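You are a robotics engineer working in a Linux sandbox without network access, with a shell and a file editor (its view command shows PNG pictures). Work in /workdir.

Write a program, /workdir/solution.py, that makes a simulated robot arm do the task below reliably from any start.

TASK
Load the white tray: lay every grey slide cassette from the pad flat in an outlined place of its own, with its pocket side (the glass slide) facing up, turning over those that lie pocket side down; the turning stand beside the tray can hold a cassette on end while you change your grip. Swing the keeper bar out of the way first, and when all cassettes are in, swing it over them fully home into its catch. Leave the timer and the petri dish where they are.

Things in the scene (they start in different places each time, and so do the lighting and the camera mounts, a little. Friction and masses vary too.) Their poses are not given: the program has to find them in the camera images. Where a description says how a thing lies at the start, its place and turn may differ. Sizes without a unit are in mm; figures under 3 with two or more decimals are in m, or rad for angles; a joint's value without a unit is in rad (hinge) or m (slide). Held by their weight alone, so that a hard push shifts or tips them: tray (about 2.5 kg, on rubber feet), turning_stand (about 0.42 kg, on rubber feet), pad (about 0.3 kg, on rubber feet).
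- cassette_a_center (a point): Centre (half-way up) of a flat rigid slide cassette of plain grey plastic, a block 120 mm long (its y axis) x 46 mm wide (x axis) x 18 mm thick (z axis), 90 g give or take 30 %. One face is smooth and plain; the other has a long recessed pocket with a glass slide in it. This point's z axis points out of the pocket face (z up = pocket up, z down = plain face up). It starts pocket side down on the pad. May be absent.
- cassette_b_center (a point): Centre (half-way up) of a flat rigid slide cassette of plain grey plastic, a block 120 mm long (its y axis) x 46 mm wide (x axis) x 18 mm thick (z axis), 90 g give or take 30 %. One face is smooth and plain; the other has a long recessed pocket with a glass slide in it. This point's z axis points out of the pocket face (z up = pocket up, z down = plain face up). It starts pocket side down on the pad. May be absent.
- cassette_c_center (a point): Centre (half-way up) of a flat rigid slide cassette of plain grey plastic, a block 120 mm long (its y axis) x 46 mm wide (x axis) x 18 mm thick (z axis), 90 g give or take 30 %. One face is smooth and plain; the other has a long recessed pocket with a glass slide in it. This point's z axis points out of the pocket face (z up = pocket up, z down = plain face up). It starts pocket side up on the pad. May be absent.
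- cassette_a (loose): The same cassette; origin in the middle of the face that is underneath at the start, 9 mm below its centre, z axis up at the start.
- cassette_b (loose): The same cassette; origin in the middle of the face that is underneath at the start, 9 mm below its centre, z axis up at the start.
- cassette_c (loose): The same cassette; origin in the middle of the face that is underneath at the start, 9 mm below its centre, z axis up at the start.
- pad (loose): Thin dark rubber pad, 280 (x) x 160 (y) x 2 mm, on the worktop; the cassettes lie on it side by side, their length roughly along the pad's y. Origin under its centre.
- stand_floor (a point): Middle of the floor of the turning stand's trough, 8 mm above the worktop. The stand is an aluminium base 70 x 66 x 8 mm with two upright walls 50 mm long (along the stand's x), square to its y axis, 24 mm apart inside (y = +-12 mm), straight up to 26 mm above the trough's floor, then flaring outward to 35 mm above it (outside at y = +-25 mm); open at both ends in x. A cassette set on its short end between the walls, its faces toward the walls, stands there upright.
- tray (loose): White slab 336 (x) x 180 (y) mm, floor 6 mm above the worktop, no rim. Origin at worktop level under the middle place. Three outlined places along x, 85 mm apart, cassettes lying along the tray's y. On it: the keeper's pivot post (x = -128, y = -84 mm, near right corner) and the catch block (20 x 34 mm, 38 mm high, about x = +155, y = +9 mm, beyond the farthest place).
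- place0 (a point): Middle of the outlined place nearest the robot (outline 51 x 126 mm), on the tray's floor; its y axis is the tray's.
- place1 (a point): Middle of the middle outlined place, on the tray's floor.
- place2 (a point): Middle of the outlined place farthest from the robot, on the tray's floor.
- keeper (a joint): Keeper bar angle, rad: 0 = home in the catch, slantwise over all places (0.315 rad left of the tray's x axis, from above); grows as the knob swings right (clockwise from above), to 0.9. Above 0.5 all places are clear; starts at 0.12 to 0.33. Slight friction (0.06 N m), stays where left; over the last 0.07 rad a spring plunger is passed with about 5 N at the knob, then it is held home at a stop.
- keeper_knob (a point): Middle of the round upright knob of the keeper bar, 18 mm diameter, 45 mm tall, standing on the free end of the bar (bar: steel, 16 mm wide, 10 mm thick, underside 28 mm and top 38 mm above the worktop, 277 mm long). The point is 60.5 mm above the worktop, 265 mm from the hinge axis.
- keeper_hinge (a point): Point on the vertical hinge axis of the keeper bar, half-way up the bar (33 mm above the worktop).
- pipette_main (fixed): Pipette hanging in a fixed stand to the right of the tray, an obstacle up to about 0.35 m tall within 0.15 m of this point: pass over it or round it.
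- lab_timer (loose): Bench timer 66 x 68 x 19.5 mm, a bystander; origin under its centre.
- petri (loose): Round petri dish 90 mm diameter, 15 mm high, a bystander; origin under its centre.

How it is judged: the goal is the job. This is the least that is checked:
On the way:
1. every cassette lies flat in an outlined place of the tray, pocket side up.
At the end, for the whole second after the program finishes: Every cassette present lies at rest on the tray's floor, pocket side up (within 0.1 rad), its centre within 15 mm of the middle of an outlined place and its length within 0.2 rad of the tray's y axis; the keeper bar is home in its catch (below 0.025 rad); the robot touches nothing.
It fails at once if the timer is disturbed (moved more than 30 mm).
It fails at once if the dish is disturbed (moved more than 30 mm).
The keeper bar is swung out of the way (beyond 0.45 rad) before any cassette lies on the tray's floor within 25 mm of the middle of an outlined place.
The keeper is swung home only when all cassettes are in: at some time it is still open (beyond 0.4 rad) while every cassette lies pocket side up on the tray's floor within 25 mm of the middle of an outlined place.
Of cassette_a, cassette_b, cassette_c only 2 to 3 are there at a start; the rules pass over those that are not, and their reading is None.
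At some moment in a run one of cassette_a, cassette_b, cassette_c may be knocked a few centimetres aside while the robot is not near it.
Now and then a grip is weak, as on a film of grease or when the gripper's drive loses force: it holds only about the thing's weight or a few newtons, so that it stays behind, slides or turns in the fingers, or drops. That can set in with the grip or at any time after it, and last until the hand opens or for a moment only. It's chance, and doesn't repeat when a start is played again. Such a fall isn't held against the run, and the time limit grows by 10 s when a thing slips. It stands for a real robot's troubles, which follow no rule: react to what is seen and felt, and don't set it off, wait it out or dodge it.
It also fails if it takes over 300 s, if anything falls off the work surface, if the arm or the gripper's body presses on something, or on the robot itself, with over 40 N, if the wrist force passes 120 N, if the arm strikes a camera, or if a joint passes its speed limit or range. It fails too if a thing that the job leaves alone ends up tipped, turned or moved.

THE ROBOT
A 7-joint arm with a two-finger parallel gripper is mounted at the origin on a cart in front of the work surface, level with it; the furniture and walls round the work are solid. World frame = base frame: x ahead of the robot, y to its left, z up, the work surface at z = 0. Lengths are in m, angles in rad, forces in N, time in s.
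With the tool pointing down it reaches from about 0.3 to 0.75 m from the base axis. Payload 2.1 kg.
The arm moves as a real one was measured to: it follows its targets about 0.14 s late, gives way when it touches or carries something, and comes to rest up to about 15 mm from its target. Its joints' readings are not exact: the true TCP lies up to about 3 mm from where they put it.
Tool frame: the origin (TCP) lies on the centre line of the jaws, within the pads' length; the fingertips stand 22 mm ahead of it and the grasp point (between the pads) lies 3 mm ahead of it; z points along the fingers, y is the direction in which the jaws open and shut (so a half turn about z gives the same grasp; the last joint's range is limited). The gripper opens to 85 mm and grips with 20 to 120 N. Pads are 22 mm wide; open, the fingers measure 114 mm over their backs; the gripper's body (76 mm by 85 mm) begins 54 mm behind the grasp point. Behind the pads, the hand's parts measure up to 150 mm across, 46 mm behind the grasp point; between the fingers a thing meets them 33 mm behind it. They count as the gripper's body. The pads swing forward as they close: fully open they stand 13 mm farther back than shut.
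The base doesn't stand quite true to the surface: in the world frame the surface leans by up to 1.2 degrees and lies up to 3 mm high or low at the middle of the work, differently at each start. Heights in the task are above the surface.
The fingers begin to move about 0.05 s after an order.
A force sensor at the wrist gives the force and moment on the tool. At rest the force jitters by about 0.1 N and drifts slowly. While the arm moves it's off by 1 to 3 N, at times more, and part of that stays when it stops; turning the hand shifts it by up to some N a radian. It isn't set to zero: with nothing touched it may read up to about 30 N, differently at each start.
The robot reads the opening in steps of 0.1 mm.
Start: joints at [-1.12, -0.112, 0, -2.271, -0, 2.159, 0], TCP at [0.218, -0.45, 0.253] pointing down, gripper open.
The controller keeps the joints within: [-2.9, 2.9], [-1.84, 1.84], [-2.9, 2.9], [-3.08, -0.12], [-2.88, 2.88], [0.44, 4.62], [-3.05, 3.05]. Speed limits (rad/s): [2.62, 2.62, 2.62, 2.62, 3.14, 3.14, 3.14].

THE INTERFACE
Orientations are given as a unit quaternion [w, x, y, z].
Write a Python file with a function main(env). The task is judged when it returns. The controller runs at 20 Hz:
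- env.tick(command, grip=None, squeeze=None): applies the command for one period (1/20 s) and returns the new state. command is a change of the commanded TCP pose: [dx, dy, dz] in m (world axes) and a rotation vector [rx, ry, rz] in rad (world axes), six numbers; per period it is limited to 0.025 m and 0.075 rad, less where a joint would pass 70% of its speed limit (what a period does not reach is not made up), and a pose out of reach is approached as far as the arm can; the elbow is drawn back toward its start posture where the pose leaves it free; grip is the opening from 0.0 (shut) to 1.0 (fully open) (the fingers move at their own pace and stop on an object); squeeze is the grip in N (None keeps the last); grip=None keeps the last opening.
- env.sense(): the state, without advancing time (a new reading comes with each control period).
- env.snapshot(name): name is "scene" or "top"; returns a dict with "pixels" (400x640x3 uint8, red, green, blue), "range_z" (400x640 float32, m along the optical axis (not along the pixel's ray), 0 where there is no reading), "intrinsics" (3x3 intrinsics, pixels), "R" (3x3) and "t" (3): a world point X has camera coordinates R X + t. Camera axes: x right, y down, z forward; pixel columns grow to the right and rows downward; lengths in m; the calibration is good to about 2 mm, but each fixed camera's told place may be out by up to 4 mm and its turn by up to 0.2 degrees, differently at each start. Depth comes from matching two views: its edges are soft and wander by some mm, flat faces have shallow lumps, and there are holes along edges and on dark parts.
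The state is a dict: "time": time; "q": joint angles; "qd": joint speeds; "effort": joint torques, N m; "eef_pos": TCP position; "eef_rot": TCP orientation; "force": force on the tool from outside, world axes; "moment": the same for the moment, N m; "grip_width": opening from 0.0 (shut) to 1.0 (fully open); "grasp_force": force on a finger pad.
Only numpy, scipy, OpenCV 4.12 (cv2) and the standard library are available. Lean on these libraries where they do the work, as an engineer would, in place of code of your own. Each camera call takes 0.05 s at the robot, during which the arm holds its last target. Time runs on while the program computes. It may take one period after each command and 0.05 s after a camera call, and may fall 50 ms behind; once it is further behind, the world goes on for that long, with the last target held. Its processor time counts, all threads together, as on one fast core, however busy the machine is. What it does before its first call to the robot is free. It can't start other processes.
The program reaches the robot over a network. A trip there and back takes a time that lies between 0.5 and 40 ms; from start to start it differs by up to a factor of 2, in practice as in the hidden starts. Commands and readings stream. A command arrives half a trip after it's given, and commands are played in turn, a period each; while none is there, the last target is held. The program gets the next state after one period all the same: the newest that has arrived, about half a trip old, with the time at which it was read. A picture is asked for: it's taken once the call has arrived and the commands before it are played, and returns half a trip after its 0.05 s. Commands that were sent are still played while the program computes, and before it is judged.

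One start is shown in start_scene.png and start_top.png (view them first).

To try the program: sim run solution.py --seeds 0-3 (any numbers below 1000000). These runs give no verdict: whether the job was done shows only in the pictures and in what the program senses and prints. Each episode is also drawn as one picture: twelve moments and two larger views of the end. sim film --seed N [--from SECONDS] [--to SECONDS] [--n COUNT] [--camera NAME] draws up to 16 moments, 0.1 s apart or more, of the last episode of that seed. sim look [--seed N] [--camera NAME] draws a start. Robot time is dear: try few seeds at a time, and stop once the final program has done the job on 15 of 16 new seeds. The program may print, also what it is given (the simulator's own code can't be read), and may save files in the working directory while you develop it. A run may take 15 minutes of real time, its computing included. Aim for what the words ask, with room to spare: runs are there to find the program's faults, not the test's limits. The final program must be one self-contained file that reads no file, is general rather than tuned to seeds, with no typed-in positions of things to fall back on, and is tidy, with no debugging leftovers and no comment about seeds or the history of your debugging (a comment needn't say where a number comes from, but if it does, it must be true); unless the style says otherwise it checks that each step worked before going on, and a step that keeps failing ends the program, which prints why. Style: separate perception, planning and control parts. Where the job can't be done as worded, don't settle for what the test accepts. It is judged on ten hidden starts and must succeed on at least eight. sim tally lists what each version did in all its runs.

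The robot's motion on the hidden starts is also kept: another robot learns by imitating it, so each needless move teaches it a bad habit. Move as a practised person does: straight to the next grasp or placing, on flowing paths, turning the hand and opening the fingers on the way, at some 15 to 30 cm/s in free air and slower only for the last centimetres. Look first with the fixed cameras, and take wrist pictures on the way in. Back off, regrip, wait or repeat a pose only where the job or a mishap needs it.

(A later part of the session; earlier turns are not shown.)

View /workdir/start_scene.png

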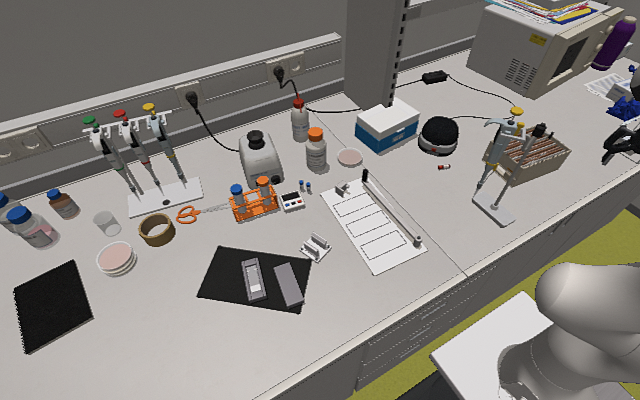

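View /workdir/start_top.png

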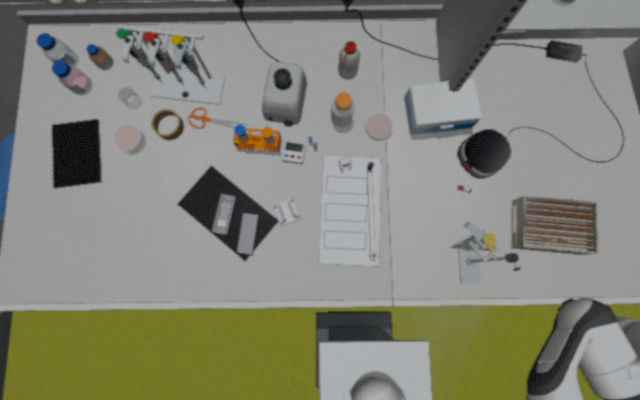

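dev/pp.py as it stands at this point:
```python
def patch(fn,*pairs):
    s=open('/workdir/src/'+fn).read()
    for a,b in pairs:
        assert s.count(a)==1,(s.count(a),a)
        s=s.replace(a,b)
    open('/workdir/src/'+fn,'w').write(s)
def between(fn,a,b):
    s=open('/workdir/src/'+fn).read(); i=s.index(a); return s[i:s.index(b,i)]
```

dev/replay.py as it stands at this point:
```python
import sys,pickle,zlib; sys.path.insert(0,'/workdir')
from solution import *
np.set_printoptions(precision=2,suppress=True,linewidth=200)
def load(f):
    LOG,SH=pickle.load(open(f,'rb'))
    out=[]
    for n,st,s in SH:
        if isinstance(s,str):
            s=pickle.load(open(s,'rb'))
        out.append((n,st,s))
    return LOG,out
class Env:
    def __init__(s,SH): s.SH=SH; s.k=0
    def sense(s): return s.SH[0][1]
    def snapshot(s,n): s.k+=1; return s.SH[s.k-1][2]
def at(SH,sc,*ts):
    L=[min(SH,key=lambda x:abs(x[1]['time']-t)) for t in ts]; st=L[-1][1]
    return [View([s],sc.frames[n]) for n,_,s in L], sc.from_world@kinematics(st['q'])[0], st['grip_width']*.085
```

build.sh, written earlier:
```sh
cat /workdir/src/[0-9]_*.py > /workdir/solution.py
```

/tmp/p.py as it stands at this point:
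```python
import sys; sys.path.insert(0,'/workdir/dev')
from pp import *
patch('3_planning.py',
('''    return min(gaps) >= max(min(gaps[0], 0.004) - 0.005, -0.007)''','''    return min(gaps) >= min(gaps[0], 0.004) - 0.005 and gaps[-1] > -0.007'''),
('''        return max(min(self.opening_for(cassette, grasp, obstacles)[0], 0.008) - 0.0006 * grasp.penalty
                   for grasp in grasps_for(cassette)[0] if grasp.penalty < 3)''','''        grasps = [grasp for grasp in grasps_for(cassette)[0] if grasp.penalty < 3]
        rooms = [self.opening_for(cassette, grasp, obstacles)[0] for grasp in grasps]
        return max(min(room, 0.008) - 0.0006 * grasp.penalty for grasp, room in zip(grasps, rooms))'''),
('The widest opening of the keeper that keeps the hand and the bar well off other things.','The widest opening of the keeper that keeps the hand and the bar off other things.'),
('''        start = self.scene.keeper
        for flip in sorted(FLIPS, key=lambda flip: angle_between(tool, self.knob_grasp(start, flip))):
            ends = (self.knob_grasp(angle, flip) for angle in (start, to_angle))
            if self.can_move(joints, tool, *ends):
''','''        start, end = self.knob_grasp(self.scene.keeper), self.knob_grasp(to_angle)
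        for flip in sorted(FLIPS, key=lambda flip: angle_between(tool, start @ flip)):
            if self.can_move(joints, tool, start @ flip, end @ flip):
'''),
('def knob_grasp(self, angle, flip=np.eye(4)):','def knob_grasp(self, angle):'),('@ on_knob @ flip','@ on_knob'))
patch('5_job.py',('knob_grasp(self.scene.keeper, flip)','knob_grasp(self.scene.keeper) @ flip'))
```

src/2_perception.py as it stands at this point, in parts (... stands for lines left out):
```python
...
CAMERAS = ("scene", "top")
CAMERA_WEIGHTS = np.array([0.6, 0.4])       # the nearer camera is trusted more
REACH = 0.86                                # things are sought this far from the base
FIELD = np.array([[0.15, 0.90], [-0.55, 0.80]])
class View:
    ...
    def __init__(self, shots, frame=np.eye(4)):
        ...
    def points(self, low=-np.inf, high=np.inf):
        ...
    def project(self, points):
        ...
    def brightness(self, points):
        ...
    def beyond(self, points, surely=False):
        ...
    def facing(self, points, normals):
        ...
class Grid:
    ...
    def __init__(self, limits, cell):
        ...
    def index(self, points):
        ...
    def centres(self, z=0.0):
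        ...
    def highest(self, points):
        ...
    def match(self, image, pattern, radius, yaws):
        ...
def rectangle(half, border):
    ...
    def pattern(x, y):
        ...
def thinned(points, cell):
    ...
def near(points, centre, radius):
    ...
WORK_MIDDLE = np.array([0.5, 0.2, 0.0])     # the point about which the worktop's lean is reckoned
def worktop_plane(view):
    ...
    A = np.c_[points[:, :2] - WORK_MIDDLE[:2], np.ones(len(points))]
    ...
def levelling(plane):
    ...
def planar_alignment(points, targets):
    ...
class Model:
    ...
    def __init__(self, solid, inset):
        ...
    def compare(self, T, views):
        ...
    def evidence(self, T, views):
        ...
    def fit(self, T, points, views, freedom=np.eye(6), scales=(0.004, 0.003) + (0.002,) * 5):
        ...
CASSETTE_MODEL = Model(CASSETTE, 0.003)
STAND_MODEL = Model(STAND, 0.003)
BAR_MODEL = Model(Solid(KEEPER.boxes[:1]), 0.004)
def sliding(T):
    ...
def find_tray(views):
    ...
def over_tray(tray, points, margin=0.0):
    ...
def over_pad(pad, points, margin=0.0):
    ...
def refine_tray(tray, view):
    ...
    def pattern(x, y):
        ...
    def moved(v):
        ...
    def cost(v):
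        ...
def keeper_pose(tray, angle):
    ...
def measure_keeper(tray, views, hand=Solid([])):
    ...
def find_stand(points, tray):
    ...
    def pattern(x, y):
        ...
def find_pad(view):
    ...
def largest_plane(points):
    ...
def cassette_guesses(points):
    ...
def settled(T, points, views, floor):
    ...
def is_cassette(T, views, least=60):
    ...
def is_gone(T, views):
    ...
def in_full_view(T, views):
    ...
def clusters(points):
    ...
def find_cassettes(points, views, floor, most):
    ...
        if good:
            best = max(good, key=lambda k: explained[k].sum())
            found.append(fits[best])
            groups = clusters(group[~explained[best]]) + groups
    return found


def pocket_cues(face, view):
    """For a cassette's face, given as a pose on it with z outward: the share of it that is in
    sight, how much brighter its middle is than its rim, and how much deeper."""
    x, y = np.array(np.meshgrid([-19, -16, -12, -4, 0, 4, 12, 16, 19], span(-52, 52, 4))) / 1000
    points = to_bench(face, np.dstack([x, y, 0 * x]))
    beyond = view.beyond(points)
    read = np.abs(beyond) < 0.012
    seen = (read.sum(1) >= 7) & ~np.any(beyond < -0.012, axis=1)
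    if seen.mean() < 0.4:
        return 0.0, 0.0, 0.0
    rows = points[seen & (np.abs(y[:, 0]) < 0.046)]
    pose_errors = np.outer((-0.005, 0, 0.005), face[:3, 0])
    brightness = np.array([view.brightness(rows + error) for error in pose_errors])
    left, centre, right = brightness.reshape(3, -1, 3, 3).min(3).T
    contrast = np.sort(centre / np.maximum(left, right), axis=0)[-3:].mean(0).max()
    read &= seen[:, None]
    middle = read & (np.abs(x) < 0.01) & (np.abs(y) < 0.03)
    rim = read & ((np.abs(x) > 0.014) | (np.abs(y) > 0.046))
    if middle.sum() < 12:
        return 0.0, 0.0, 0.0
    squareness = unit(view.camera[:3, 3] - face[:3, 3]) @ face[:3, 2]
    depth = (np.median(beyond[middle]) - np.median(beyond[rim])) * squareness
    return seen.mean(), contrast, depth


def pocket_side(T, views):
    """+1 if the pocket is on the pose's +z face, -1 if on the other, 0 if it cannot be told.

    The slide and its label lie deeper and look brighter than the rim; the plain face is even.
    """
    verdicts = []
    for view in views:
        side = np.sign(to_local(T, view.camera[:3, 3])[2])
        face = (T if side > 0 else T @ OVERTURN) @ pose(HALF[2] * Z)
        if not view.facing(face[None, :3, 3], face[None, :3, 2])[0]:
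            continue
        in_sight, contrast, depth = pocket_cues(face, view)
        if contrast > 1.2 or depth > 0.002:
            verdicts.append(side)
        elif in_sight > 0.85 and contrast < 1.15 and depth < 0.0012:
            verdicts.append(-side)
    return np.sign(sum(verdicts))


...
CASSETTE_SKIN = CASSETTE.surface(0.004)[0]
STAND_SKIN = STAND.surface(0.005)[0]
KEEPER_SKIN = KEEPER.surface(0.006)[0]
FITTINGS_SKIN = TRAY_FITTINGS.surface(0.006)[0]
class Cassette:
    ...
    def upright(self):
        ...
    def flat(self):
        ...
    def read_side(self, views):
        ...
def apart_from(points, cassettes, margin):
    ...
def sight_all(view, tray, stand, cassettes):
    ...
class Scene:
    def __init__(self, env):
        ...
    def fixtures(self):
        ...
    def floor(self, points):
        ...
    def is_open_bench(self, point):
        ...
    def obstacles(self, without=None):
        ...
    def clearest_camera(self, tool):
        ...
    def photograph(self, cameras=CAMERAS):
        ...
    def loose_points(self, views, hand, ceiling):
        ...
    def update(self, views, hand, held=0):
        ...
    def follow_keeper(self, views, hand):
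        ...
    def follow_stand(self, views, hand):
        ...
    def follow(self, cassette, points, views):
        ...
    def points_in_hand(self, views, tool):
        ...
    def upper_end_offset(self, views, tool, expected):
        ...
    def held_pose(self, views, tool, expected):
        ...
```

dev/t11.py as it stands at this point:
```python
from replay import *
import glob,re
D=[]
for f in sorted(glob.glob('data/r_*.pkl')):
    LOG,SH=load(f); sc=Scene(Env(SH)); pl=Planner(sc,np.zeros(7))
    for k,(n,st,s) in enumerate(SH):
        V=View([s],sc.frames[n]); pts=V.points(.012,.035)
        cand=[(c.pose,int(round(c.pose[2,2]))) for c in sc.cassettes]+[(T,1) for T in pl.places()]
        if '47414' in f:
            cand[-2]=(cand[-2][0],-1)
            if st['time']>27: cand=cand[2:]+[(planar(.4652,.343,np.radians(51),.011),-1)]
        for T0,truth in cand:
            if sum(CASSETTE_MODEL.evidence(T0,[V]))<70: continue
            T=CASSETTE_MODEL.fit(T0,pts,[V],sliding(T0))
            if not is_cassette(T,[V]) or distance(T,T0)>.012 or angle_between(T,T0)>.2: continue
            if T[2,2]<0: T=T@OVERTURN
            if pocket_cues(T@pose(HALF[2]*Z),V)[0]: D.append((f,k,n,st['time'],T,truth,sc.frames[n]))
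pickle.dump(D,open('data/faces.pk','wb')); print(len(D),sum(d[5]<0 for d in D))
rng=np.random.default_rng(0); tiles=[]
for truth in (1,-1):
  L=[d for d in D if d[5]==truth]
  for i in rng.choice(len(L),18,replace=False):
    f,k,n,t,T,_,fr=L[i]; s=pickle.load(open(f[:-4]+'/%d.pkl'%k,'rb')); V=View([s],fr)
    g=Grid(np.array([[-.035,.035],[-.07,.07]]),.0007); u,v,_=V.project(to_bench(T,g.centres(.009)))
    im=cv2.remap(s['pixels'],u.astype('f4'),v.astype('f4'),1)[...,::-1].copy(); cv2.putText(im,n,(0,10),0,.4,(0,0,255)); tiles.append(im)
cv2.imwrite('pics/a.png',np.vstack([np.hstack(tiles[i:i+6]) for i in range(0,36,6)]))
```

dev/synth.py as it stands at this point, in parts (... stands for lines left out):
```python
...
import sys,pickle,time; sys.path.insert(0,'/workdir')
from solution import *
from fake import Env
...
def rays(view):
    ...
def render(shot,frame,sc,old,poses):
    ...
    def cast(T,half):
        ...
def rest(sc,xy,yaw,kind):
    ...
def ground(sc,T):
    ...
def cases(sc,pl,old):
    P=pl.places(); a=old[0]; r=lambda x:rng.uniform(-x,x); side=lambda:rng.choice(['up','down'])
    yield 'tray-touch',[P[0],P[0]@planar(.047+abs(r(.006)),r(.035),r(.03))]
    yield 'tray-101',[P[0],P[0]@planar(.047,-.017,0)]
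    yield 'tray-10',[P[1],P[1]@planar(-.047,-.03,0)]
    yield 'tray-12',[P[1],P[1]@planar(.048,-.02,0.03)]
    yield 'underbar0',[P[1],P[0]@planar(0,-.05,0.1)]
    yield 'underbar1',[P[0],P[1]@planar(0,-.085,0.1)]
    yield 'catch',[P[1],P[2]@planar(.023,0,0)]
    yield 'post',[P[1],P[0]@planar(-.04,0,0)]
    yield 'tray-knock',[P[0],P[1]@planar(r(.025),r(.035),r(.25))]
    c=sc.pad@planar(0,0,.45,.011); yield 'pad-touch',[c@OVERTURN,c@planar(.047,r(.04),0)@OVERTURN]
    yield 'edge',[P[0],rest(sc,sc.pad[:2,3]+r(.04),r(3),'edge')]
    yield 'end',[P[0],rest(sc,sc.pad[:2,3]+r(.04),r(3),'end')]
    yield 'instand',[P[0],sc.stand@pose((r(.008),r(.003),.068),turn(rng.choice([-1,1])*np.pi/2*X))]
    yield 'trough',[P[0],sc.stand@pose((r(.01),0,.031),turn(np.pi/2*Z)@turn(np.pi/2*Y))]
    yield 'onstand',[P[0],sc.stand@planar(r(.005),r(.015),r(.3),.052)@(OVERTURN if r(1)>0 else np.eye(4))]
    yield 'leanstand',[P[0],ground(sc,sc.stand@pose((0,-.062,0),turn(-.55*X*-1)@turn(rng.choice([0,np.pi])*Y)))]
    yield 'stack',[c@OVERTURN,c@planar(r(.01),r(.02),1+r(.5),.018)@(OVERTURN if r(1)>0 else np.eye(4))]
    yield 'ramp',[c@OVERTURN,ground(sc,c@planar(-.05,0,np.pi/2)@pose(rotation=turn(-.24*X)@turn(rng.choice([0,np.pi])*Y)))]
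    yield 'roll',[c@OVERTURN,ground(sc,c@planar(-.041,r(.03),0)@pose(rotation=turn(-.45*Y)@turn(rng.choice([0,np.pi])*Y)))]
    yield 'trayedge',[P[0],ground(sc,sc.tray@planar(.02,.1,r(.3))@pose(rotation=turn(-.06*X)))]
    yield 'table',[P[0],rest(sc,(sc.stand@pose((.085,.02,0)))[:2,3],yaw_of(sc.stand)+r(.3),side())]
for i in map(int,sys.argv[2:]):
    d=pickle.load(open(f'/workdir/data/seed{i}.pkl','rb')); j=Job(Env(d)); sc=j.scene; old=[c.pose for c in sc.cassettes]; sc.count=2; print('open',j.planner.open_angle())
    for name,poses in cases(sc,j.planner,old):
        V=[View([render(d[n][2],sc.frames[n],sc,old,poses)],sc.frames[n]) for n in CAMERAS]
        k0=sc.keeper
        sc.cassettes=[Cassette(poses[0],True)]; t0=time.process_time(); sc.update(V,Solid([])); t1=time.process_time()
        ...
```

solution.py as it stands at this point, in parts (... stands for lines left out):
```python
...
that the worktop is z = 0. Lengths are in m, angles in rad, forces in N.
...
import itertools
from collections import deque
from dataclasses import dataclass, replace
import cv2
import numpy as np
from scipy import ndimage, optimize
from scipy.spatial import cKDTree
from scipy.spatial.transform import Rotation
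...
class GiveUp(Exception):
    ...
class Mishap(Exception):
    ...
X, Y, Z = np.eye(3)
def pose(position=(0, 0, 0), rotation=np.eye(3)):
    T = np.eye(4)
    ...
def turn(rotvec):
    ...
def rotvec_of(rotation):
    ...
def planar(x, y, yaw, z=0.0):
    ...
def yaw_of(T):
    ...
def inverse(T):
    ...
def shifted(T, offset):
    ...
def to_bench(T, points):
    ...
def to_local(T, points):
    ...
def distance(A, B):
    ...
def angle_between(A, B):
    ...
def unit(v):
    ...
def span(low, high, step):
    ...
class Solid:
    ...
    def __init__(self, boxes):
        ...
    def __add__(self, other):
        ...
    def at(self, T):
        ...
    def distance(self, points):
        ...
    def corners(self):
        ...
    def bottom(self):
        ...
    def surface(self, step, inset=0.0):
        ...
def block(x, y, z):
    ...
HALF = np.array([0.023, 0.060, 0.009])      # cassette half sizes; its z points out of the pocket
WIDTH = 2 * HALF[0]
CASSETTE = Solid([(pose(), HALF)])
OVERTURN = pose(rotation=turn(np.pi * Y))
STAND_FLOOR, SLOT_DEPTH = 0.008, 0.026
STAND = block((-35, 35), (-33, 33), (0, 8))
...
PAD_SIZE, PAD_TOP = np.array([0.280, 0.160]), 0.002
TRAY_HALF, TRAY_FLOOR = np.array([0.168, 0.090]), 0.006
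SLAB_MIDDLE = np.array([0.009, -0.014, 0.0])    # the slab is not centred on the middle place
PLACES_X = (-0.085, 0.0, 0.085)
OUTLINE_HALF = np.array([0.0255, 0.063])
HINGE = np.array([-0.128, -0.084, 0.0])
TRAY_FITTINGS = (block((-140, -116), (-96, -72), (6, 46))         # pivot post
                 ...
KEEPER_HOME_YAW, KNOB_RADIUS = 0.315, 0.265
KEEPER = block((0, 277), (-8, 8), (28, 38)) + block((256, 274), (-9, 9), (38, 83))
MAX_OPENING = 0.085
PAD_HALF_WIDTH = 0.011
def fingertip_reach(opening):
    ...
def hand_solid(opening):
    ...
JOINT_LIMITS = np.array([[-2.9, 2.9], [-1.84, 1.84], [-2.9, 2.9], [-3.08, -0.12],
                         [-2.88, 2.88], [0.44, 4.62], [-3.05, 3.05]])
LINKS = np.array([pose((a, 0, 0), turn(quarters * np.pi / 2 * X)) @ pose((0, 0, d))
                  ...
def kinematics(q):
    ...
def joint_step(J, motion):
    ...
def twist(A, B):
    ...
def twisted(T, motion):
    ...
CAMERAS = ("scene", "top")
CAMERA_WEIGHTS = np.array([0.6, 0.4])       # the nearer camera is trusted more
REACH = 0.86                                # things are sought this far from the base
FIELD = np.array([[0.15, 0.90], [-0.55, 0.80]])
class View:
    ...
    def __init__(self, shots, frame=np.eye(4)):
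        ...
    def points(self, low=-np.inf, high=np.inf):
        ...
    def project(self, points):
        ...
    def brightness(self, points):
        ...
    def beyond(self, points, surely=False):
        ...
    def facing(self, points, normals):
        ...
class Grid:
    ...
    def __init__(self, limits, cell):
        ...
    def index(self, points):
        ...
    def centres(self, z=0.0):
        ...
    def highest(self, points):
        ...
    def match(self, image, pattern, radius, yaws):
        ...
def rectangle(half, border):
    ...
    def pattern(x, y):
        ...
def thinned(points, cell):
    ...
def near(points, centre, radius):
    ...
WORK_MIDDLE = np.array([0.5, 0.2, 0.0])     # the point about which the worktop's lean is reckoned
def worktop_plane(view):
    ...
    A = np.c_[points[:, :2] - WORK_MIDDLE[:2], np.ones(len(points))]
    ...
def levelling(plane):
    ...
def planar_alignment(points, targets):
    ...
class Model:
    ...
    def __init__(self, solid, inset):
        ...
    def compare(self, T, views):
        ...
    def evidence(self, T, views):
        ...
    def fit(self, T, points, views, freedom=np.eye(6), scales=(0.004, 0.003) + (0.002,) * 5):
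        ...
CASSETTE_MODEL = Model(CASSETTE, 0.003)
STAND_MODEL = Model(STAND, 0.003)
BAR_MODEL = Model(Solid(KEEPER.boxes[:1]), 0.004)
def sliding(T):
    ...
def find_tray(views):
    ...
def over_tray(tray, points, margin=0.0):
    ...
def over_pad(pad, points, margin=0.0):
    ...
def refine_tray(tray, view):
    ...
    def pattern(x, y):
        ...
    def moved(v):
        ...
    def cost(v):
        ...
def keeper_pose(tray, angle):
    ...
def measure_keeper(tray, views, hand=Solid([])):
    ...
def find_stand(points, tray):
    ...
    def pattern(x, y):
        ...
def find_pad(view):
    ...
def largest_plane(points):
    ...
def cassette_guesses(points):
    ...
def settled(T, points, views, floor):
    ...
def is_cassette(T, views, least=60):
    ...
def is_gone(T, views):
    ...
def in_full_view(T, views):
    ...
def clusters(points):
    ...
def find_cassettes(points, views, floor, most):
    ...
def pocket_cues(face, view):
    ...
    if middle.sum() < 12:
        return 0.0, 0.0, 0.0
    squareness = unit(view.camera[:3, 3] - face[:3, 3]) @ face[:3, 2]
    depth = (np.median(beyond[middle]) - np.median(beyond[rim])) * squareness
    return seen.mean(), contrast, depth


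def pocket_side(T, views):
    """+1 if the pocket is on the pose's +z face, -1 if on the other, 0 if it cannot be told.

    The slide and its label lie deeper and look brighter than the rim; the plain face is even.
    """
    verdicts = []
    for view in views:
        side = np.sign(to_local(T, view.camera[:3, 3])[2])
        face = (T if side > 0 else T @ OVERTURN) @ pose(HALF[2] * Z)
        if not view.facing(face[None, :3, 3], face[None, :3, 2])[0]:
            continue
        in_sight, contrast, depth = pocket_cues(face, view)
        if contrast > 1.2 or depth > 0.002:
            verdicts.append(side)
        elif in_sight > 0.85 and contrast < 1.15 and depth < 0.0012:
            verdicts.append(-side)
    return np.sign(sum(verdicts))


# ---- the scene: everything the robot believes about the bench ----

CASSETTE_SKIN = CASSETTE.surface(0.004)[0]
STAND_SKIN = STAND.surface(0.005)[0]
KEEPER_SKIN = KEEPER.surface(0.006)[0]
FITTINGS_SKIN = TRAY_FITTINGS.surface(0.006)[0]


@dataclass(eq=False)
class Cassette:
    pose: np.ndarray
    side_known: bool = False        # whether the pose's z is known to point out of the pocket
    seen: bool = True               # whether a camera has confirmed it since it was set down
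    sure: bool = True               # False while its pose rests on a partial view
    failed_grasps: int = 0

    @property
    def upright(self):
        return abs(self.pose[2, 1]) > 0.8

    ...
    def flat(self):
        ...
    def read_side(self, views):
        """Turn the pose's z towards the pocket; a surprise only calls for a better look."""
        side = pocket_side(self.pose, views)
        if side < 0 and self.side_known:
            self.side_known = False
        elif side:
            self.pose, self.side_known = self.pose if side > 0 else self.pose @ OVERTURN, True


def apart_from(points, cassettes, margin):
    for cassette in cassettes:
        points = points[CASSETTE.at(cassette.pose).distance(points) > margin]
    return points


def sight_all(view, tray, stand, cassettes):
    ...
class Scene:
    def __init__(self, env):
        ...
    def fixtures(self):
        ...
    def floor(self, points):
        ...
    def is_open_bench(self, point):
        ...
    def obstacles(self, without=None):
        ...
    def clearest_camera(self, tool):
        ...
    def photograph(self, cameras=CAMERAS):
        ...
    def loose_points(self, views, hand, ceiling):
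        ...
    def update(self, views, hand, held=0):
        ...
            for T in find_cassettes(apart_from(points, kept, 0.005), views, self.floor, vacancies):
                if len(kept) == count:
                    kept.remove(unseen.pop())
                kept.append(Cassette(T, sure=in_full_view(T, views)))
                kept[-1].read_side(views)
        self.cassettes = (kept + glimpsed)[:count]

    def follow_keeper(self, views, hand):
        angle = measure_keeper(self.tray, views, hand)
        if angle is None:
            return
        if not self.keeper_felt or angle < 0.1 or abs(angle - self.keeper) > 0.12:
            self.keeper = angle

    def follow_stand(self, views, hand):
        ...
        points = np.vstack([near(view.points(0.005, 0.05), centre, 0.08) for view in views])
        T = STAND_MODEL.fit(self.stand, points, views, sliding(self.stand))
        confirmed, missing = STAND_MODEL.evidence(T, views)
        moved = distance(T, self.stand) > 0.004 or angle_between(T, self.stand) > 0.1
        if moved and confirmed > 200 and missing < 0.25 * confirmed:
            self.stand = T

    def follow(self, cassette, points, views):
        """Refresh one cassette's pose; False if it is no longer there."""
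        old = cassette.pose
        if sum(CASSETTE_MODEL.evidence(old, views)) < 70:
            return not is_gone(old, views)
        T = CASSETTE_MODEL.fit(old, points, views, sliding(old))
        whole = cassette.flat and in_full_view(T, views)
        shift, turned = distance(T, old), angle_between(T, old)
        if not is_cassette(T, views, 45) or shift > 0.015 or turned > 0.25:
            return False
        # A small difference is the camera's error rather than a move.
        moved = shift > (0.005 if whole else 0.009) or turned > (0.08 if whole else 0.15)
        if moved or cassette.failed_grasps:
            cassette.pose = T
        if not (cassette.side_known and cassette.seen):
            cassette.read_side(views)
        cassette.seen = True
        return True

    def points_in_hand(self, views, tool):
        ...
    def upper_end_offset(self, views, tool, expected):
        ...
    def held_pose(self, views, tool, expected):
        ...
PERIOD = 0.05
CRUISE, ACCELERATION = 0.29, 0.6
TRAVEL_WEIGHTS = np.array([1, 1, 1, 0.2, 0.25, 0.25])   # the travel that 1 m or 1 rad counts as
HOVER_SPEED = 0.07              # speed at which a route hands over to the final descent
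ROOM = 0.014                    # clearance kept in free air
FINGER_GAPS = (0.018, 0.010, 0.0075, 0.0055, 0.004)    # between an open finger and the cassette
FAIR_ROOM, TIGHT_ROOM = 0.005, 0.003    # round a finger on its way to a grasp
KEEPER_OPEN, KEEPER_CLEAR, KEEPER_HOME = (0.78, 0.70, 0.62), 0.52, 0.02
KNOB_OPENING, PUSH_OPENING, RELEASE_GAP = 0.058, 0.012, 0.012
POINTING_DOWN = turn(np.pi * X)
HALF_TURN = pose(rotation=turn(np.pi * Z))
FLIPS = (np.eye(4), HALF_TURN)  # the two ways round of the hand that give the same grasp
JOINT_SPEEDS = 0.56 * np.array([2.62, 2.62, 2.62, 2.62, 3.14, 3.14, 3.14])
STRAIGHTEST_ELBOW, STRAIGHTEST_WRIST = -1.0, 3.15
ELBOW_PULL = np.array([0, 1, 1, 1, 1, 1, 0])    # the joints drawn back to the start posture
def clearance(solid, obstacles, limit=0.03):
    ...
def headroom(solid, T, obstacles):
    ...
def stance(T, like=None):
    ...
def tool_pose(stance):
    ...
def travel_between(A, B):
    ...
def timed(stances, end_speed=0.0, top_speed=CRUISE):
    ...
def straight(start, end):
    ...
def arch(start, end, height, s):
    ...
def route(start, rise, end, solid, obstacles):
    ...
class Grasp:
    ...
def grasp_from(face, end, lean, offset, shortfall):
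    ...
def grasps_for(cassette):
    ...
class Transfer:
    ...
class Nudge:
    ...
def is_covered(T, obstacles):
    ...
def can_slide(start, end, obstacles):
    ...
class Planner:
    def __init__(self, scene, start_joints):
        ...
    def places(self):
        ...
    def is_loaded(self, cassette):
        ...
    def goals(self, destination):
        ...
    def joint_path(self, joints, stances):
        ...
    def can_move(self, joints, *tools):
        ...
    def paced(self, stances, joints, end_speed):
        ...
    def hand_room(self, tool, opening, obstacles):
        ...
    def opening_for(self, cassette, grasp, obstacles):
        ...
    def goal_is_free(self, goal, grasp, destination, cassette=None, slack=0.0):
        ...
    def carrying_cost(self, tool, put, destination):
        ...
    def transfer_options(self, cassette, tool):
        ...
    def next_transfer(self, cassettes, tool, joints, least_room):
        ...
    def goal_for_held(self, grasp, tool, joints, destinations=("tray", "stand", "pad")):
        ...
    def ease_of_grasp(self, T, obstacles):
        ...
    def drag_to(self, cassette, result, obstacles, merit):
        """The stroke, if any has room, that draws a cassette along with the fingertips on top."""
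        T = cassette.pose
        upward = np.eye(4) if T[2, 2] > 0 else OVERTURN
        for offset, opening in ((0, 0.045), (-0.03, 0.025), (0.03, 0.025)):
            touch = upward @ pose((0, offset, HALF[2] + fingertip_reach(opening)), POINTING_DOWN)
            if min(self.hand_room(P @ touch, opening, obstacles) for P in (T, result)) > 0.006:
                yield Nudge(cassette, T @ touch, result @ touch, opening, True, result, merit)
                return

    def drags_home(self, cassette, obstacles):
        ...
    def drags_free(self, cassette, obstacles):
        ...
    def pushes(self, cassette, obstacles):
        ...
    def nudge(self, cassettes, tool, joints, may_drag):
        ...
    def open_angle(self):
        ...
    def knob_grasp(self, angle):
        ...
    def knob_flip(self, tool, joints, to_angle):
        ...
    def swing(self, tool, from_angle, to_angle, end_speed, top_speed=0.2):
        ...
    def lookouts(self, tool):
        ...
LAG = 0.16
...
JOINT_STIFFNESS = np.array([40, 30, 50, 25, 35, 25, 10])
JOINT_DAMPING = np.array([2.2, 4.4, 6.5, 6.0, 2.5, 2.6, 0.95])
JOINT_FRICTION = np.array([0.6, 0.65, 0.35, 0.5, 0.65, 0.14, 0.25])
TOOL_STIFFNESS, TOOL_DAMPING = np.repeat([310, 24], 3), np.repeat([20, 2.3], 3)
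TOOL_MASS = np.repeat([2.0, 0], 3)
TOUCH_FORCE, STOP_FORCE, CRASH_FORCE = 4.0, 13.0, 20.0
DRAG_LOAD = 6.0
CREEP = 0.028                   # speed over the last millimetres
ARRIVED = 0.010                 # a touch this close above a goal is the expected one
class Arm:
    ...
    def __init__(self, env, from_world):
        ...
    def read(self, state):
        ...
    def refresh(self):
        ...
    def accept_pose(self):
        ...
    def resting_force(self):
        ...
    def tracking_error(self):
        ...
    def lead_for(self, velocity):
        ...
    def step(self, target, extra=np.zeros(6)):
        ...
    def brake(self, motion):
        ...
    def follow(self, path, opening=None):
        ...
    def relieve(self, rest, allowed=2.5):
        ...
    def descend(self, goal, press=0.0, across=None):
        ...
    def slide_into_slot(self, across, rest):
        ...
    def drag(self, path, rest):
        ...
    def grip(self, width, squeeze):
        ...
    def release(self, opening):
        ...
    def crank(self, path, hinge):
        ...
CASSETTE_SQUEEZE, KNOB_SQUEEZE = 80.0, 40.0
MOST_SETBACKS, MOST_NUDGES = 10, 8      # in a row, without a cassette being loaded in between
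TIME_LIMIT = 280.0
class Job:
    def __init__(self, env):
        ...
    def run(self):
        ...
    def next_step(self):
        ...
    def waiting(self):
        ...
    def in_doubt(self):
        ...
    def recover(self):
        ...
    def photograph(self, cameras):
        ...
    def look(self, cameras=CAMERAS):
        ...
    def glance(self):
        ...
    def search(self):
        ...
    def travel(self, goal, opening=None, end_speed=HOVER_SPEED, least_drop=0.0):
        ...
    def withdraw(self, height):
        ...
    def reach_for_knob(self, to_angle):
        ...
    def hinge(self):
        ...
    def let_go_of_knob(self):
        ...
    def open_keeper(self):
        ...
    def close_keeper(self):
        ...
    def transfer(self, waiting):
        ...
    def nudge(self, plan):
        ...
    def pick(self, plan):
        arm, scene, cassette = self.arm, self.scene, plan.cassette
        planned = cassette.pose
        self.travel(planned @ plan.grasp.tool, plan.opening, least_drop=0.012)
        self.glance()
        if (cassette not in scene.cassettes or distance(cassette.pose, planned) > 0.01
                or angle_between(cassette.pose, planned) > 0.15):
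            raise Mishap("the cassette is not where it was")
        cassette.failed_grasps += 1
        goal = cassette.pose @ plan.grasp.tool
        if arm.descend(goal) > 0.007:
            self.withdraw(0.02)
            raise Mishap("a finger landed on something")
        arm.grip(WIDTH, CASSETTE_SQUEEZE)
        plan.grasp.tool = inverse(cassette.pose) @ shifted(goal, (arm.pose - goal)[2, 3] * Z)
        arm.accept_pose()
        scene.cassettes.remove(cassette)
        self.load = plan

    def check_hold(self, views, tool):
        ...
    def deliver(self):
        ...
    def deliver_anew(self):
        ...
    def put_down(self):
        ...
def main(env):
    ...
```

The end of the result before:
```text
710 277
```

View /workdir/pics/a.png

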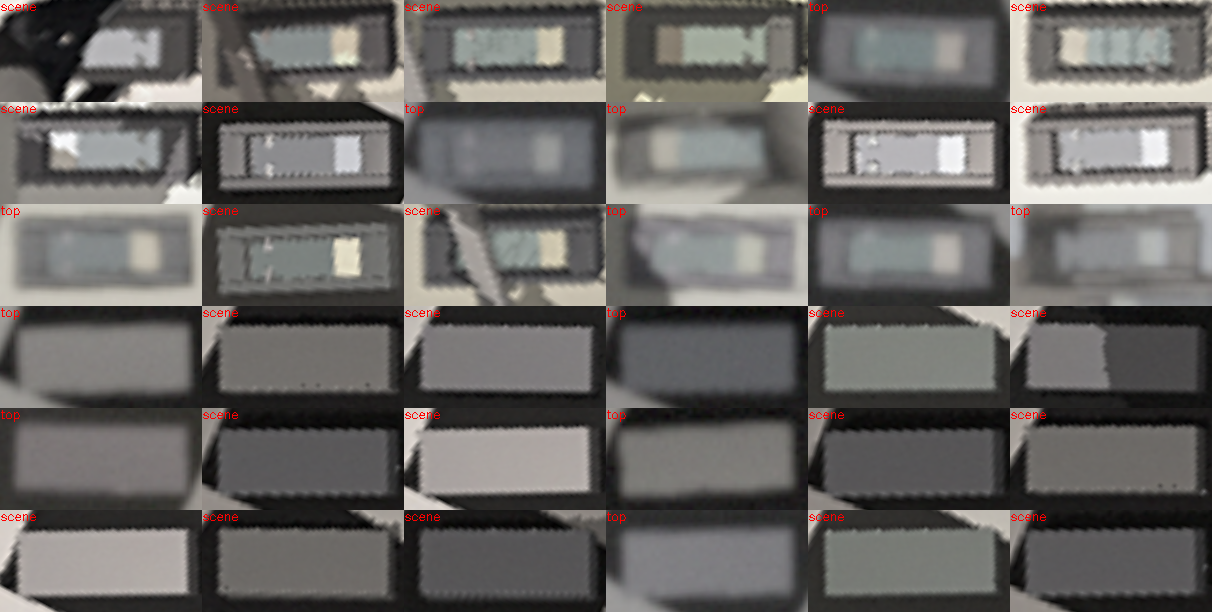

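```bash
cd /workdir && export OMP_NUM_THREADS=1 OPENBLAS_NUM_THREADS=1 && cat > /tmp/p.py <<'E'
import sys; sys.path.insert(0,'/workdir/dev')
from pp import *
old=between('2_perception.py','def pocket_cues','def pocket_side')
patch('2_perception.py',(old,'''def pocket_cues(face, view):
    """Signs of a pocket on a cassette's face, given as a pose on it with z outward.

    Returns the share of the face in sight; how much brighter its centre line gets than the rims
    beside it; the same for the label's place, against the rim at the end as well (which a
    shadow's edge does not mimic); and how much deeper its middle lies than its rims.
    """
    x, y = np.array(np.meshgrid([-19, -16, -12, -4, 0, 4, 12, 16, 19], span(-52, 52, 4))) / 1000
    points = to_bench(face, np.dstack([x, y, 0 * x]))
    beyond = view.beyond(points)
    read = np.abs(beyond) < 0.012
    seen = (read.sum(1) >= 7) & ~np.any(beyond < -0.012, axis=1)
    middle = read & seen[:, None] & (np.abs(x) < 0.01) & (np.abs(y) < 0.03)
    rim = read & seen[:, None] & ((np.abs(x) > 0.014) | (np.abs(y) > 0.046))
    if seen.mean() < 0.4 or middle.sum() < 12:
        return 0.0, 0.0, 0.0, 0.0
    squareness = unit(view.camera[:3, 3] - face[:3, 3]) @ face[:3, 2]
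    depth = (np.median(beyond[middle]) - np.median(beyond[rim])) * squareness

    along, ridge, label = y[:, 0], 0.0, 0.0
    for pose_error in (-0.005, 0, 0.005):
        brightness = view.brightness(points + pose_error * face[:3, 0]) + 1
        left, centre, right = brightness.reshape(-1, 3, 3).min(2).T
        sides = np.maximum(left, right)
        ridge = max(ridge, np.sort((centre / sides)[seen & (np.abs(along) < 0.046)])[-3:].mean())
        for end in (-along, along):
            on_label, on_rim = seen & (end > 0.018) & (end < 0.042), seen & (end > 0.042)
            if on_label.sum() >= 4 and on_rim.any():
                ratio = centre / np.maximum(sides, centre[on_rim].min())
                label = max(label, np.sort(ratio[on_label])[-2:].mean())
    return seen.mean(), ridge, label, depth


'''),
('''        in_sight, contrast, depth = pocket_cues(face, view)
        if contrast > 1.2 or depth > 0.002:
            verdicts.append(side)
        elif in_sight > 0.85 and contrast < 1.15 and depth < 0.0012:''','''        in_sight, ridge, label, depth = pocket_cues(face, view)
        if label > 1.2 or (ridge > 1.15 and depth > 0.0018):
            verdicts.append(side)
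        elif in_sight > 0.85 and ridge < 1.15 and depth < 0.0015:'''))
E
python3 /tmp/p.py && sh dev/build.sh && cat > dev/t12.py <<'E'
from replay import *
D=pickle.load(open('data/faces.pk','rb')); R=[]
for f,k,n,t,T,truth,fr in D:
    V=View([pickle.load(open(f[:-4]+'/%d.pkl'%k,'rb'))],fr)
    for d in [(0,0),(.003,0),(-.003,0),(0,.005),(0,-.005)]:
        U=T@pose((*d,0)); r=pocket_cues(U@pose(HALF[2]*Z),V); v=pocket_side(U,[V])
        if r[0]: R.append((truth,n=='top',d==(0,0),*r,v))
        if v*truth<0 or (v==0 and r[0]>.85 and d==(0,0)): print(f[9:14],k,n,round(t,1),truth,v,d,np.array(r)*(1,1,1,1e3))
a=np.array(R); a[:,6]*=1e3
for tr in(1,-1):
  for top in(0,1):
    m=(a[:,0]==tr)&(a[:,1]==top); print(tr,top,m.sum(),np.percentile(a[m,4:7],[0,2,50,98,100],axis=0).T.ravel(),[int((a[m,7]==v).sum()) for v in(-1,0,1)])
E
python3 dev/t12.py
```

```text
44656 5 scene 10.0 -1 1.0 (0.003, 0) [ 0.93  2.02  1.37 -1.71]
45293 5 scene 10.6 -1 1.0 (-0.003, 0) [ 0.93  1.33  1.35 -1.27]
45431 8 top 13.9 -1 1.0 (0, -0.005) [0.78 1.15 1.1  2.13]
45533 5 scene 9.8 -1 0 (0, 0) [1.   1.17 1.01 0.27]
47414 5 scene 9.7 -1 1.0 (0, 0.005) [0.74 1.5  1.26 0.59]
47414 15 scene 28.0 -1 0 (0, 0) [ 1.    1.47  1.02 -0.61]
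48056 6 scene 11.2 -1 0 (0, 0) [1.   1.31 1.01 1.09]
48056 6 scene 11.2 -1 1.0 (0, 0.005) [1.   1.31 1.33 0.83]
48056 8 scene 11.8 -1 1.0 (0, 0) [1.   1.19 1.23 0.06]
48056 8 scene 11.8 -1 1.0 (0, 0.005) [1.   1.21 1.24 0.07]
48056 9 scene 12.7 -1 0 (0, 0) [1.   1.17 1.01 0.71]
48400 5 scene 9.7 -1 0 (0, 0) [ 0.93  1.92  1.01 -1.36]
1 0 1356 [ 1.21  1.63  2.35  3.73  4.6   0.    1.31  1.97  3.01  4.36 -0.75  0.8   2.65  4.37  5.47] [0, 0, 1356]
1 1 800 [ 1.17  1.27  1.47  1.97  2.13  0.    1.06  1.47  1.85  2.07 -1.92 -0.8   1.75  3.74  4.64] [0, 25, 775]
-1 0 919 [ 0.99  1.    1.01  1.4   2.02  0.99  1.    1.01  1.03  1.37 -2.94 -2.19 -0.63  0.59  1.25] [796, 117, 6]
-1 1 465 [ 1.01  1.03  1.06  1.46  1.7   1.    1.01  1.02  1.07  1.1  -4.36 -3.33 -1.28  0.88  2.13] [366, 98, 1]
```

```bash
cd /workdir && export OMP_NUM_THREADS=1 OPENBLAS_NUM_THREADS=1 && cat > /tmp/p.py <<'E'
import sys; sys.path.insert(0,'/workdir/dev')
from pp import *
patch('2_perception.py',
('''def pocket_side(T, views):
    """+1 if the pocket is on the pose's +z face, -1 if on the other, 0 if it cannot be told.

    The slide and its label lie deeper and look brighter than the rim; the plain face is even.
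    """
    verdicts = []
''','''def pocket_votes(T, views):
    """Positive if the pocket is on the pose's +z face, negative if on the other, 0 if unclear.

    The slide and its label lie deeper and look brighter than the rim; the plain face is even.
    An even face counts double: shadows can feign a pocket, but they cannot hide one.
    """
    votes = 0
'''),
('verdicts.append(side)','votes += side'),('verdicts.append(-side)','votes -= 2 * side'),('return np.sign(sum(verdicts))','return votes'),
('(which a\n    shadow\'s edge does not mimic)','(which a\n    shadow\'s edge seldom mimics)'),
('''    side_known: bool = False        # whether the pose's z is known to point out of the pocket
''','''    side_votes: int = 0             # for the pose's z pointing out of the pocket
'''),
('''    @property
    def upright(self):''','''    @property
    def side_known(self):
        return self.side_votes > 0

    @property
    def upright(self):'''),
(between('2_perception.py','        """Turn the pose\'s z towards','def apart_from'),'''        """Count the pictures' votes, and turn the pose's z towards the pocket."""
        votes = self.side_votes + pocket_votes(self.pose, views)
        if votes < 0:
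            self.pose = self.pose @ OVERTURN
        self.side_votes = min(abs(votes), 2)


'''),
('''        if not (cassette.side_known and cassette.seen):
            cassette.read_side(views)
        cassette.seen = True
''','''        cassette.seen = True
'''),
(between('2_perception.py','        kept = []\n','    def follow_keeper'),'''        before = {c: c.pose for c in self.cassettes if c.sure}
        kept = [c for c in before if self.follow(c, before, points, views)]
        glimpsed = [c for c in self.cassettes if not c.sure and not is_gone(c.pose, views)]
        unseen = [c for c in kept if not c.seen]
        vacancies = count - len(kept) + len(unseen)
        found = []
        if vacancies:
            poses = find_cassettes(apart_from(points, kept, 0.005), views, self.floor, vacancies)
            found = [Cassette(T, sure=in_full_view(T, views)) for T in poses]
        while len(kept) + len(found) > count:
            kept.remove(unseen.pop())
        # A cassette that has been knocked against another may have misled that one's fit.
        for cassette in kept:
            if any(distance(cassette.pose, c.pose) < 0.1 for c in found):
                cassette.pose = before[cassette]
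                self.follow(cassette, kept + found, points, views)
        for cassette in kept + found:
            cassette.read_side(views)
        self.cassettes = (kept + found + glimpsed)[:count]

'''),
('''    def follow(self, cassette, points, views):''','''    def follow(self, cassette, neighbours, points, views):'''),
('''        T = CASSETTE_MODEL.fit(old, points, views, sliding(old))''','''        points = apart_from(points, [c for c in neighbours if c is not cassette], 0.002)
        T = CASSETTE_MODEL.fit(old, points, views, sliding(old))'''),
)
patch('5_job.py',('''        cassette.failed_grasps += 1
        goal = cassette.pose @ plan.grasp.tool
''','''        goal = cassette.pose @ plan.grasp.tool
        if self.planner.hand_room(goal, plan.opening, scene.obstacles(without=cassette)) < 0.001:
            raise Mishap("something has come in the fingers' way")
        cassette.failed_grasps += 1
'''))
patch('3_planning.py',('for P in (T, result)) > 0.006','for P in (T, result)) > TIGHT_ROOM'))
E
python3 /tmp/p.py && sh dev/build.sh && awk 'length>100{print FILENAME": "FNR": "$0}' solution.py; sed -i 's/Cassette(poses\[0\],True)/Cassette(poses[0],2)/' dev/synth.py; python3 dev/synth.py 3 2 4 6| cut -c1-110; sed -n '/    def update/,/    def follow_keeper/p' solution.py
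```

```text
open 0.78
2 tray-touch   0.0mm 0.00 ok    2.1mm 0.00 ok   drag 1 [32. 20.] -0.0378 push 1 [  1. -40.] -0.0021    ms [ 81
2 tray-101     0.0mm 0.00 ok    0.9mm 0.01 ok   drag 1 [38. 18.] -0.0418 push 1 [  1. -40.] -0.0023    ms [ 80
2 tray-10      0.0mm 0.00 ok    1.6mm 0.01 ok   drag 1 [-39.  31.] -0.0499 NO PLAN    ms [ 52. 226.  60.]
2 tray-12      0.0mm 0.00 ok    2.6mm 0.06 ok   drag 1 [31. 20.] -0.0375 push 1 [ -3. -80.] 0.0082    ms [ 55.
2 underbar0    0.0mm 0.00 ok    1.4mm 0.03 ok   drag 1 [-1. 51.] -0.0509 NO PLAN    ms [85.  4. 58.]
2 underbar1    0.0mm 0.00 ok   MISSING              ms [100.   2.   0.]
2 catch        0.0mm 0.00 ok    1.7mm 0.00 ok  tray 1 open 66 g [ 0. 32. 12.]    ms [82. 96.  0.]
2 post         0.0mm 0.00 ok    1.4mm 0.01 ok  tray 1 open 66 g [ 0.  0. 12.]    ms [71. 36.  0.]
2 tray-knock   0.0mm 0.00 ok    0.3mm 0.01 ok  tray 1 open 66 g [ 0.  0. 12.]    ms [77. 29.  0.]
2 pad-touch    0.0mm 0.00 ok    1.1mm 0.01 ok   push 1 [-79. -10.] 0.0080    ms [ 80. 127. 996.]
2 edge         0.0mm 0.00 ok    0.7mm 0.01 ?  ~  push 1 [26. 31.] 0.0150    ms [ 89.   3. 110.]
2 end          0.0mm 0.00 ok    1.6mm 0.04 ok   push 1 [38. 11.] 0.0150    ms [ 91. 269.  89.]
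2 instand      0.0mm 0.00 ok    2.4mm 0.05 ok  tray 1 open 82 g [ 0. 14. 14.]    ms [90. 20.  0.]
2 trough       0.0mm 0.00 ok    2.0mm 0.02 ?    push 1 [-34. -21.] 0.0010    ms [79.  4. 79.]
2 onstand      0.0mm 0.00 ok    3.2mm 0.03 ok  tray 1 open 66 g [  0. -16.  12.]    ms [82. 74.  0.]
2 leanstand    0.0mm 0.00 ok    1.8mm 0.05 ok  tray 1 open 66 g [ 0.  0. 12.]    ms [74. 54.  0.]
2 stack        0.0mm 0.00 ok    3.0mm 0.02 ok  tray 1 open 66 g [ 0.  0. 17.]    ms [74. 92.  0.]
2 ramp         0.0mm 0.00 ok    1.8mm 0.02 ok  tray 1 open 66 g [ 0.  0. 12.]    ms [78. 58.  0.]
2 roll         0.0mm 0.00 ok    0.5mm 0.01 ok  stand 1 open 66 g [  0. -14. -14.]    ms [84. 36.  0.]
2 trayedge     0.0mm 0.00 ok    2.3mm 0.04 ok  tray 1 open 66 g [ 0.  0. 12.]    ms [83. 52.  0.]
2 table        0.0mm 0.00 ok    2.0mm 0.01 ok  tray 1 open 66 g [ 0.  0. 12.]    ms [78. 38.  0.]
open 0.78
4 tray-touch   0.0mm 0.00 ok    2.8mm 0.01 ok   drag 1 [33. -5.] -0.0335 push 1 [  2. 100.] 0.0078    ms [ 52.
4 tray-101     0.0mm 0.00 ok    1.0mm 0.01 ok   drag 1 [39. 17.] -0.0426 push 1 [  1. -40.] 0.0037    ms [ 46.
4 tray-10      0.0mm 0.00 ok    1.7mm 0.02 ok   drag 1 [-39.  31.] -0.0501 NO PLAN    ms [ 85. 227.  61.]
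4 tray-12      0.0mm 0.00 ok    3.2mm 0.01 ok   drag 1 [31. 22.] -0.0379 push 1 [  3. -80.] 0.0082    ms [ 69.
4 underbar0    0.0mm 0.00 ok    1.2mm 0.00 ok   drag 1 [-1. 51.] -0.0508 NO PLAN    ms [69.  3. 56.]
4 underbar1    0.0mm 0.00 ok    2.4mm 0.01 ok   drag 1 [-2. 85.] -0.0850 push 1 [40.  4.] 0.0076    ms [ 90.  
4 catch        0.0mm 0.00 ok    2.2mm 0.00 ok  tray 1 open 66 g [  0. -32.  12.]    ms [72. 79.  0.]
4 post         0.0mm 0.00 ok    1.4mm 0.01 ok  tray 1 open 66 g [ 0.  0. 12.]    ms [78. 31.  0.]
4 tray-knock   0.0mm 0.00 ok    1.7mm 0.01 ok  tray 1 open 66 g [ 0.  0. 12.]    ms [49. 38.  0.]
4 pad-touch    0.0mm 0.00 ok    0.9mm 0.01 ok   push 0 [ 77. -21.] 0.0082    ms [  73.  124. 1018.]
4 edge         0.0mm 0.00 ok    1.8mm 0.01 ok   push 1 [ 25. -31.] 0.0150    ms [ 74.   3. 122.]
4 end          0.0mm 0.00 ok    1.4mm 0.02 ?  ~ tray 1 open 82 g [ 0. 14. 14.]    ms [81. 23.  0.]
4 instand      0.0mm 0.00 ok    0.4mm 0.03 ok  tray 1 open 82 g [ 0. 14. 14.]    ms [85. 22.  0.]
4 trough       0.0mm 0.00 ok    1.9mm 0.02 ?    push 1 [-32. -24.] 0.0010    ms [73.  4. 71.]
4 onstand      0.0mm 0.00 ok    1.9mm 0.02 ok  stand 1 open 66 g [  0. -14. -14.]    ms [68. 17.  0.]
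4 leanstand    0.0mm 0.00 ok    1.5mm 0.02 ok  stand 1 open 66 g [  0.  14. -14.]    ms [63. 19.  0.]
4 stack        0.0mm 0.00 ok    2.7mm 0.02 ok  tray 1 open 66 g [ 0.  0. 17.]    ms [73. 90.  0.]
4 ramp         0.0mm 0.00 ok    2.2mm 0.01 ok  tray 1 open 66 g [ 0.  0. 12.]    ms [71. 56.  0.]
4 roll         0.0mm 0.00 ok    3.1mm 0.03 ok  tray 1 open 66 g [ 0.  0. 17.]    ms [85. 96.  0.]
4 trayedge     0.0mm 0.00 ok    2.9mm 0.02 ok  tray 1 open 66 g [ 0.  0. 12.]    ms [66. 47.  0.]
4 table        0.0mm 0.00 ok    1.1mm 0.01 ok  stand 1 open 66 g [  0.  14. -14.]    ms [70. 22.  0.]
open 0.78
6 tray-touch   0.0mm 0.00 ok    1.9mm 0.03 ok   drag 1 [ 32. -25.] -0.0405 push 1 [-1. 80.] 0.0082    ms [ 53.
6 tray-101     0.0mm 0.00 ok    2.9mm 0.02 ok   drag 1 [35. 18.] -0.0395 push 1 [  1. -40.] 0.0048    ms [ 57.
6 tray-10      0.0mm 0.00 ok    0.9mm 0.03 ok   drag 1 [-39.  30.] -0.0492 NO PLAN    ms [ 59. 225.  74.]
6 tray-12      0.0mm 0.00 ok    2.7mm 0.01 ok   drag 1 [32. 21.] -0.0381 push 1 [  1. -80.] 0.0082    ms [ 56.
6 underbar0    0.0mm 0.00 ok    1.1mm 0.03 ok   drag 1 [-1. 51.] -0.0507 NO PLAN    ms [83.  4. 69.]
6 underbar1    0.0mm 0.00 ok    1.7mm 0.01 ok   drag 1 [-1. 87.] -0.0867 NO PLAN    ms [51.  4. 67.]
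6 catch        0.0mm 0.00 ok    2.2mm 0.00 ok  tray 1 open 66 g [ 0. 32. 12.]    ms [42. 76.  0.]
6 post         0.0mm 0.00 ok    1.2mm 0.02 ok  tray 1 open 66 g [ 0.  0. 12.]    ms [83. 31.  0.]
6 tray-knock   0.0mm 0.00 ok    1.2mm 0.01 ok  tray 1 open 57 g [ 0.  0. 12.]    ms [94. 63.  0.]
6 pad-touch    0.0mm 0.00 ok    1.3mm 0.03 ok   push 0 [-58.  14.] 0.0080    ms [  87.  154. 1013.]
6 edge         0.0mm 0.00 ok    0.4mm 0.00 ok   push 1 [-36.  17.] 0.0150    ms [ 92.   3. 111.]
6 end          0.0mm 0.00 ok    1.5mm 0.01 ok  tray 1 open 82 g [ 0. 14. 14.]    ms [85. 19.  0.]
6 instand      0.0mm 0.00 ok    1.0mm 0.02 ok  tray 1 open 82 g [ 0. 14. 14.]    ms [96. 22.  0.]
6 trough       0.0mm 0.00 ok    2.3mm 0.00 ok   push 1 [30. 26.] 0.0010    ms [91.  4. 75.]
6 onstand      0.0mm 0.00 ok    2.6mm 0.04 ok  tray 1 open 66 g [ 0.  0. 12.]    ms [66. 47.  0.]
6 leanstand    0.0mm 0.00 ok    1.5mm 0.03 ok  stand 1 open 66 g [  0.  14. -14.]    ms [78. 17.  0.]
6 stack        0.0mm 0.00 ok    0.8mm 0.04 ok   push 1 [47. 37.] 0.0078    ms [ 78. 229. 616.]
6 ramp         0.0mm 0.00 ok    0.6mm 0.01 ok  stand 1 open 66 g [  0. -14. -14.]    ms [75. 18.  0.]
6 roll         0.0mm 0.00 ok    1.1mm 0.02 ok   push 1 [ 58. -15.] 0.0077    ms [ 85. 199. 495.]
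6 trayedge     0.0mm 0.00 ok    2.3mm 0.02 ok   push 1 [-40.   1.] 0.0090    ms [ 67.   4. 581.]
6 table        0.0mm 0.00 ok    0.3mm 0.01 ok  stand 1 open 66 g [  0.  14. -14.]    ms [71. 23.  0.]
    def update(self, views, hand, held=0):
        """Follow the stand, the keeper and the cassettes; `hand` includes the `held` one."""
        count = self.count - held
        self.follow_stand(views, hand)
        self.follow_keeper(views, hand)
        points = self.loose_points(views, hand, 0.14)
        before = {c: c.pose for c in self.cassettes if c.sure}
        kept = [c for c in before if self.follow(c, before, points, views)]
        glimpsed = [c for c in self.cassettes if not c.sure and not is_gone(c.pose, views)]
        unseen = [c for c in kept if not c.seen]
        vacancies = count - len(kept) + len(unseen)
        found = []
        if vacancies:
            poses = find_cassettes(apart_from(points, kept, 0.005), views, self.floor, vacancies)
            found = [Cassette(T, sure=in_full_view(T, views)) for T in poses]
        while len(kept) + len(found) > count:
            kept.remove(unseen.pop())
        # A cassette that has been knocked against another may have misled that one's fit.
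        for cassette in kept:
            if any(distance(cassette.pose, c.pose) < 0.1 for c in found):
                cassette.pose = before[cassette]
                self.follow(cassette, kept + found, points, views)
        for cassette in kept + found:
            cassette.read_side(views)
        self.cassettes = (kept + found + glimpsed)[:count]

    def follow_keeper(self, views, hand):
```

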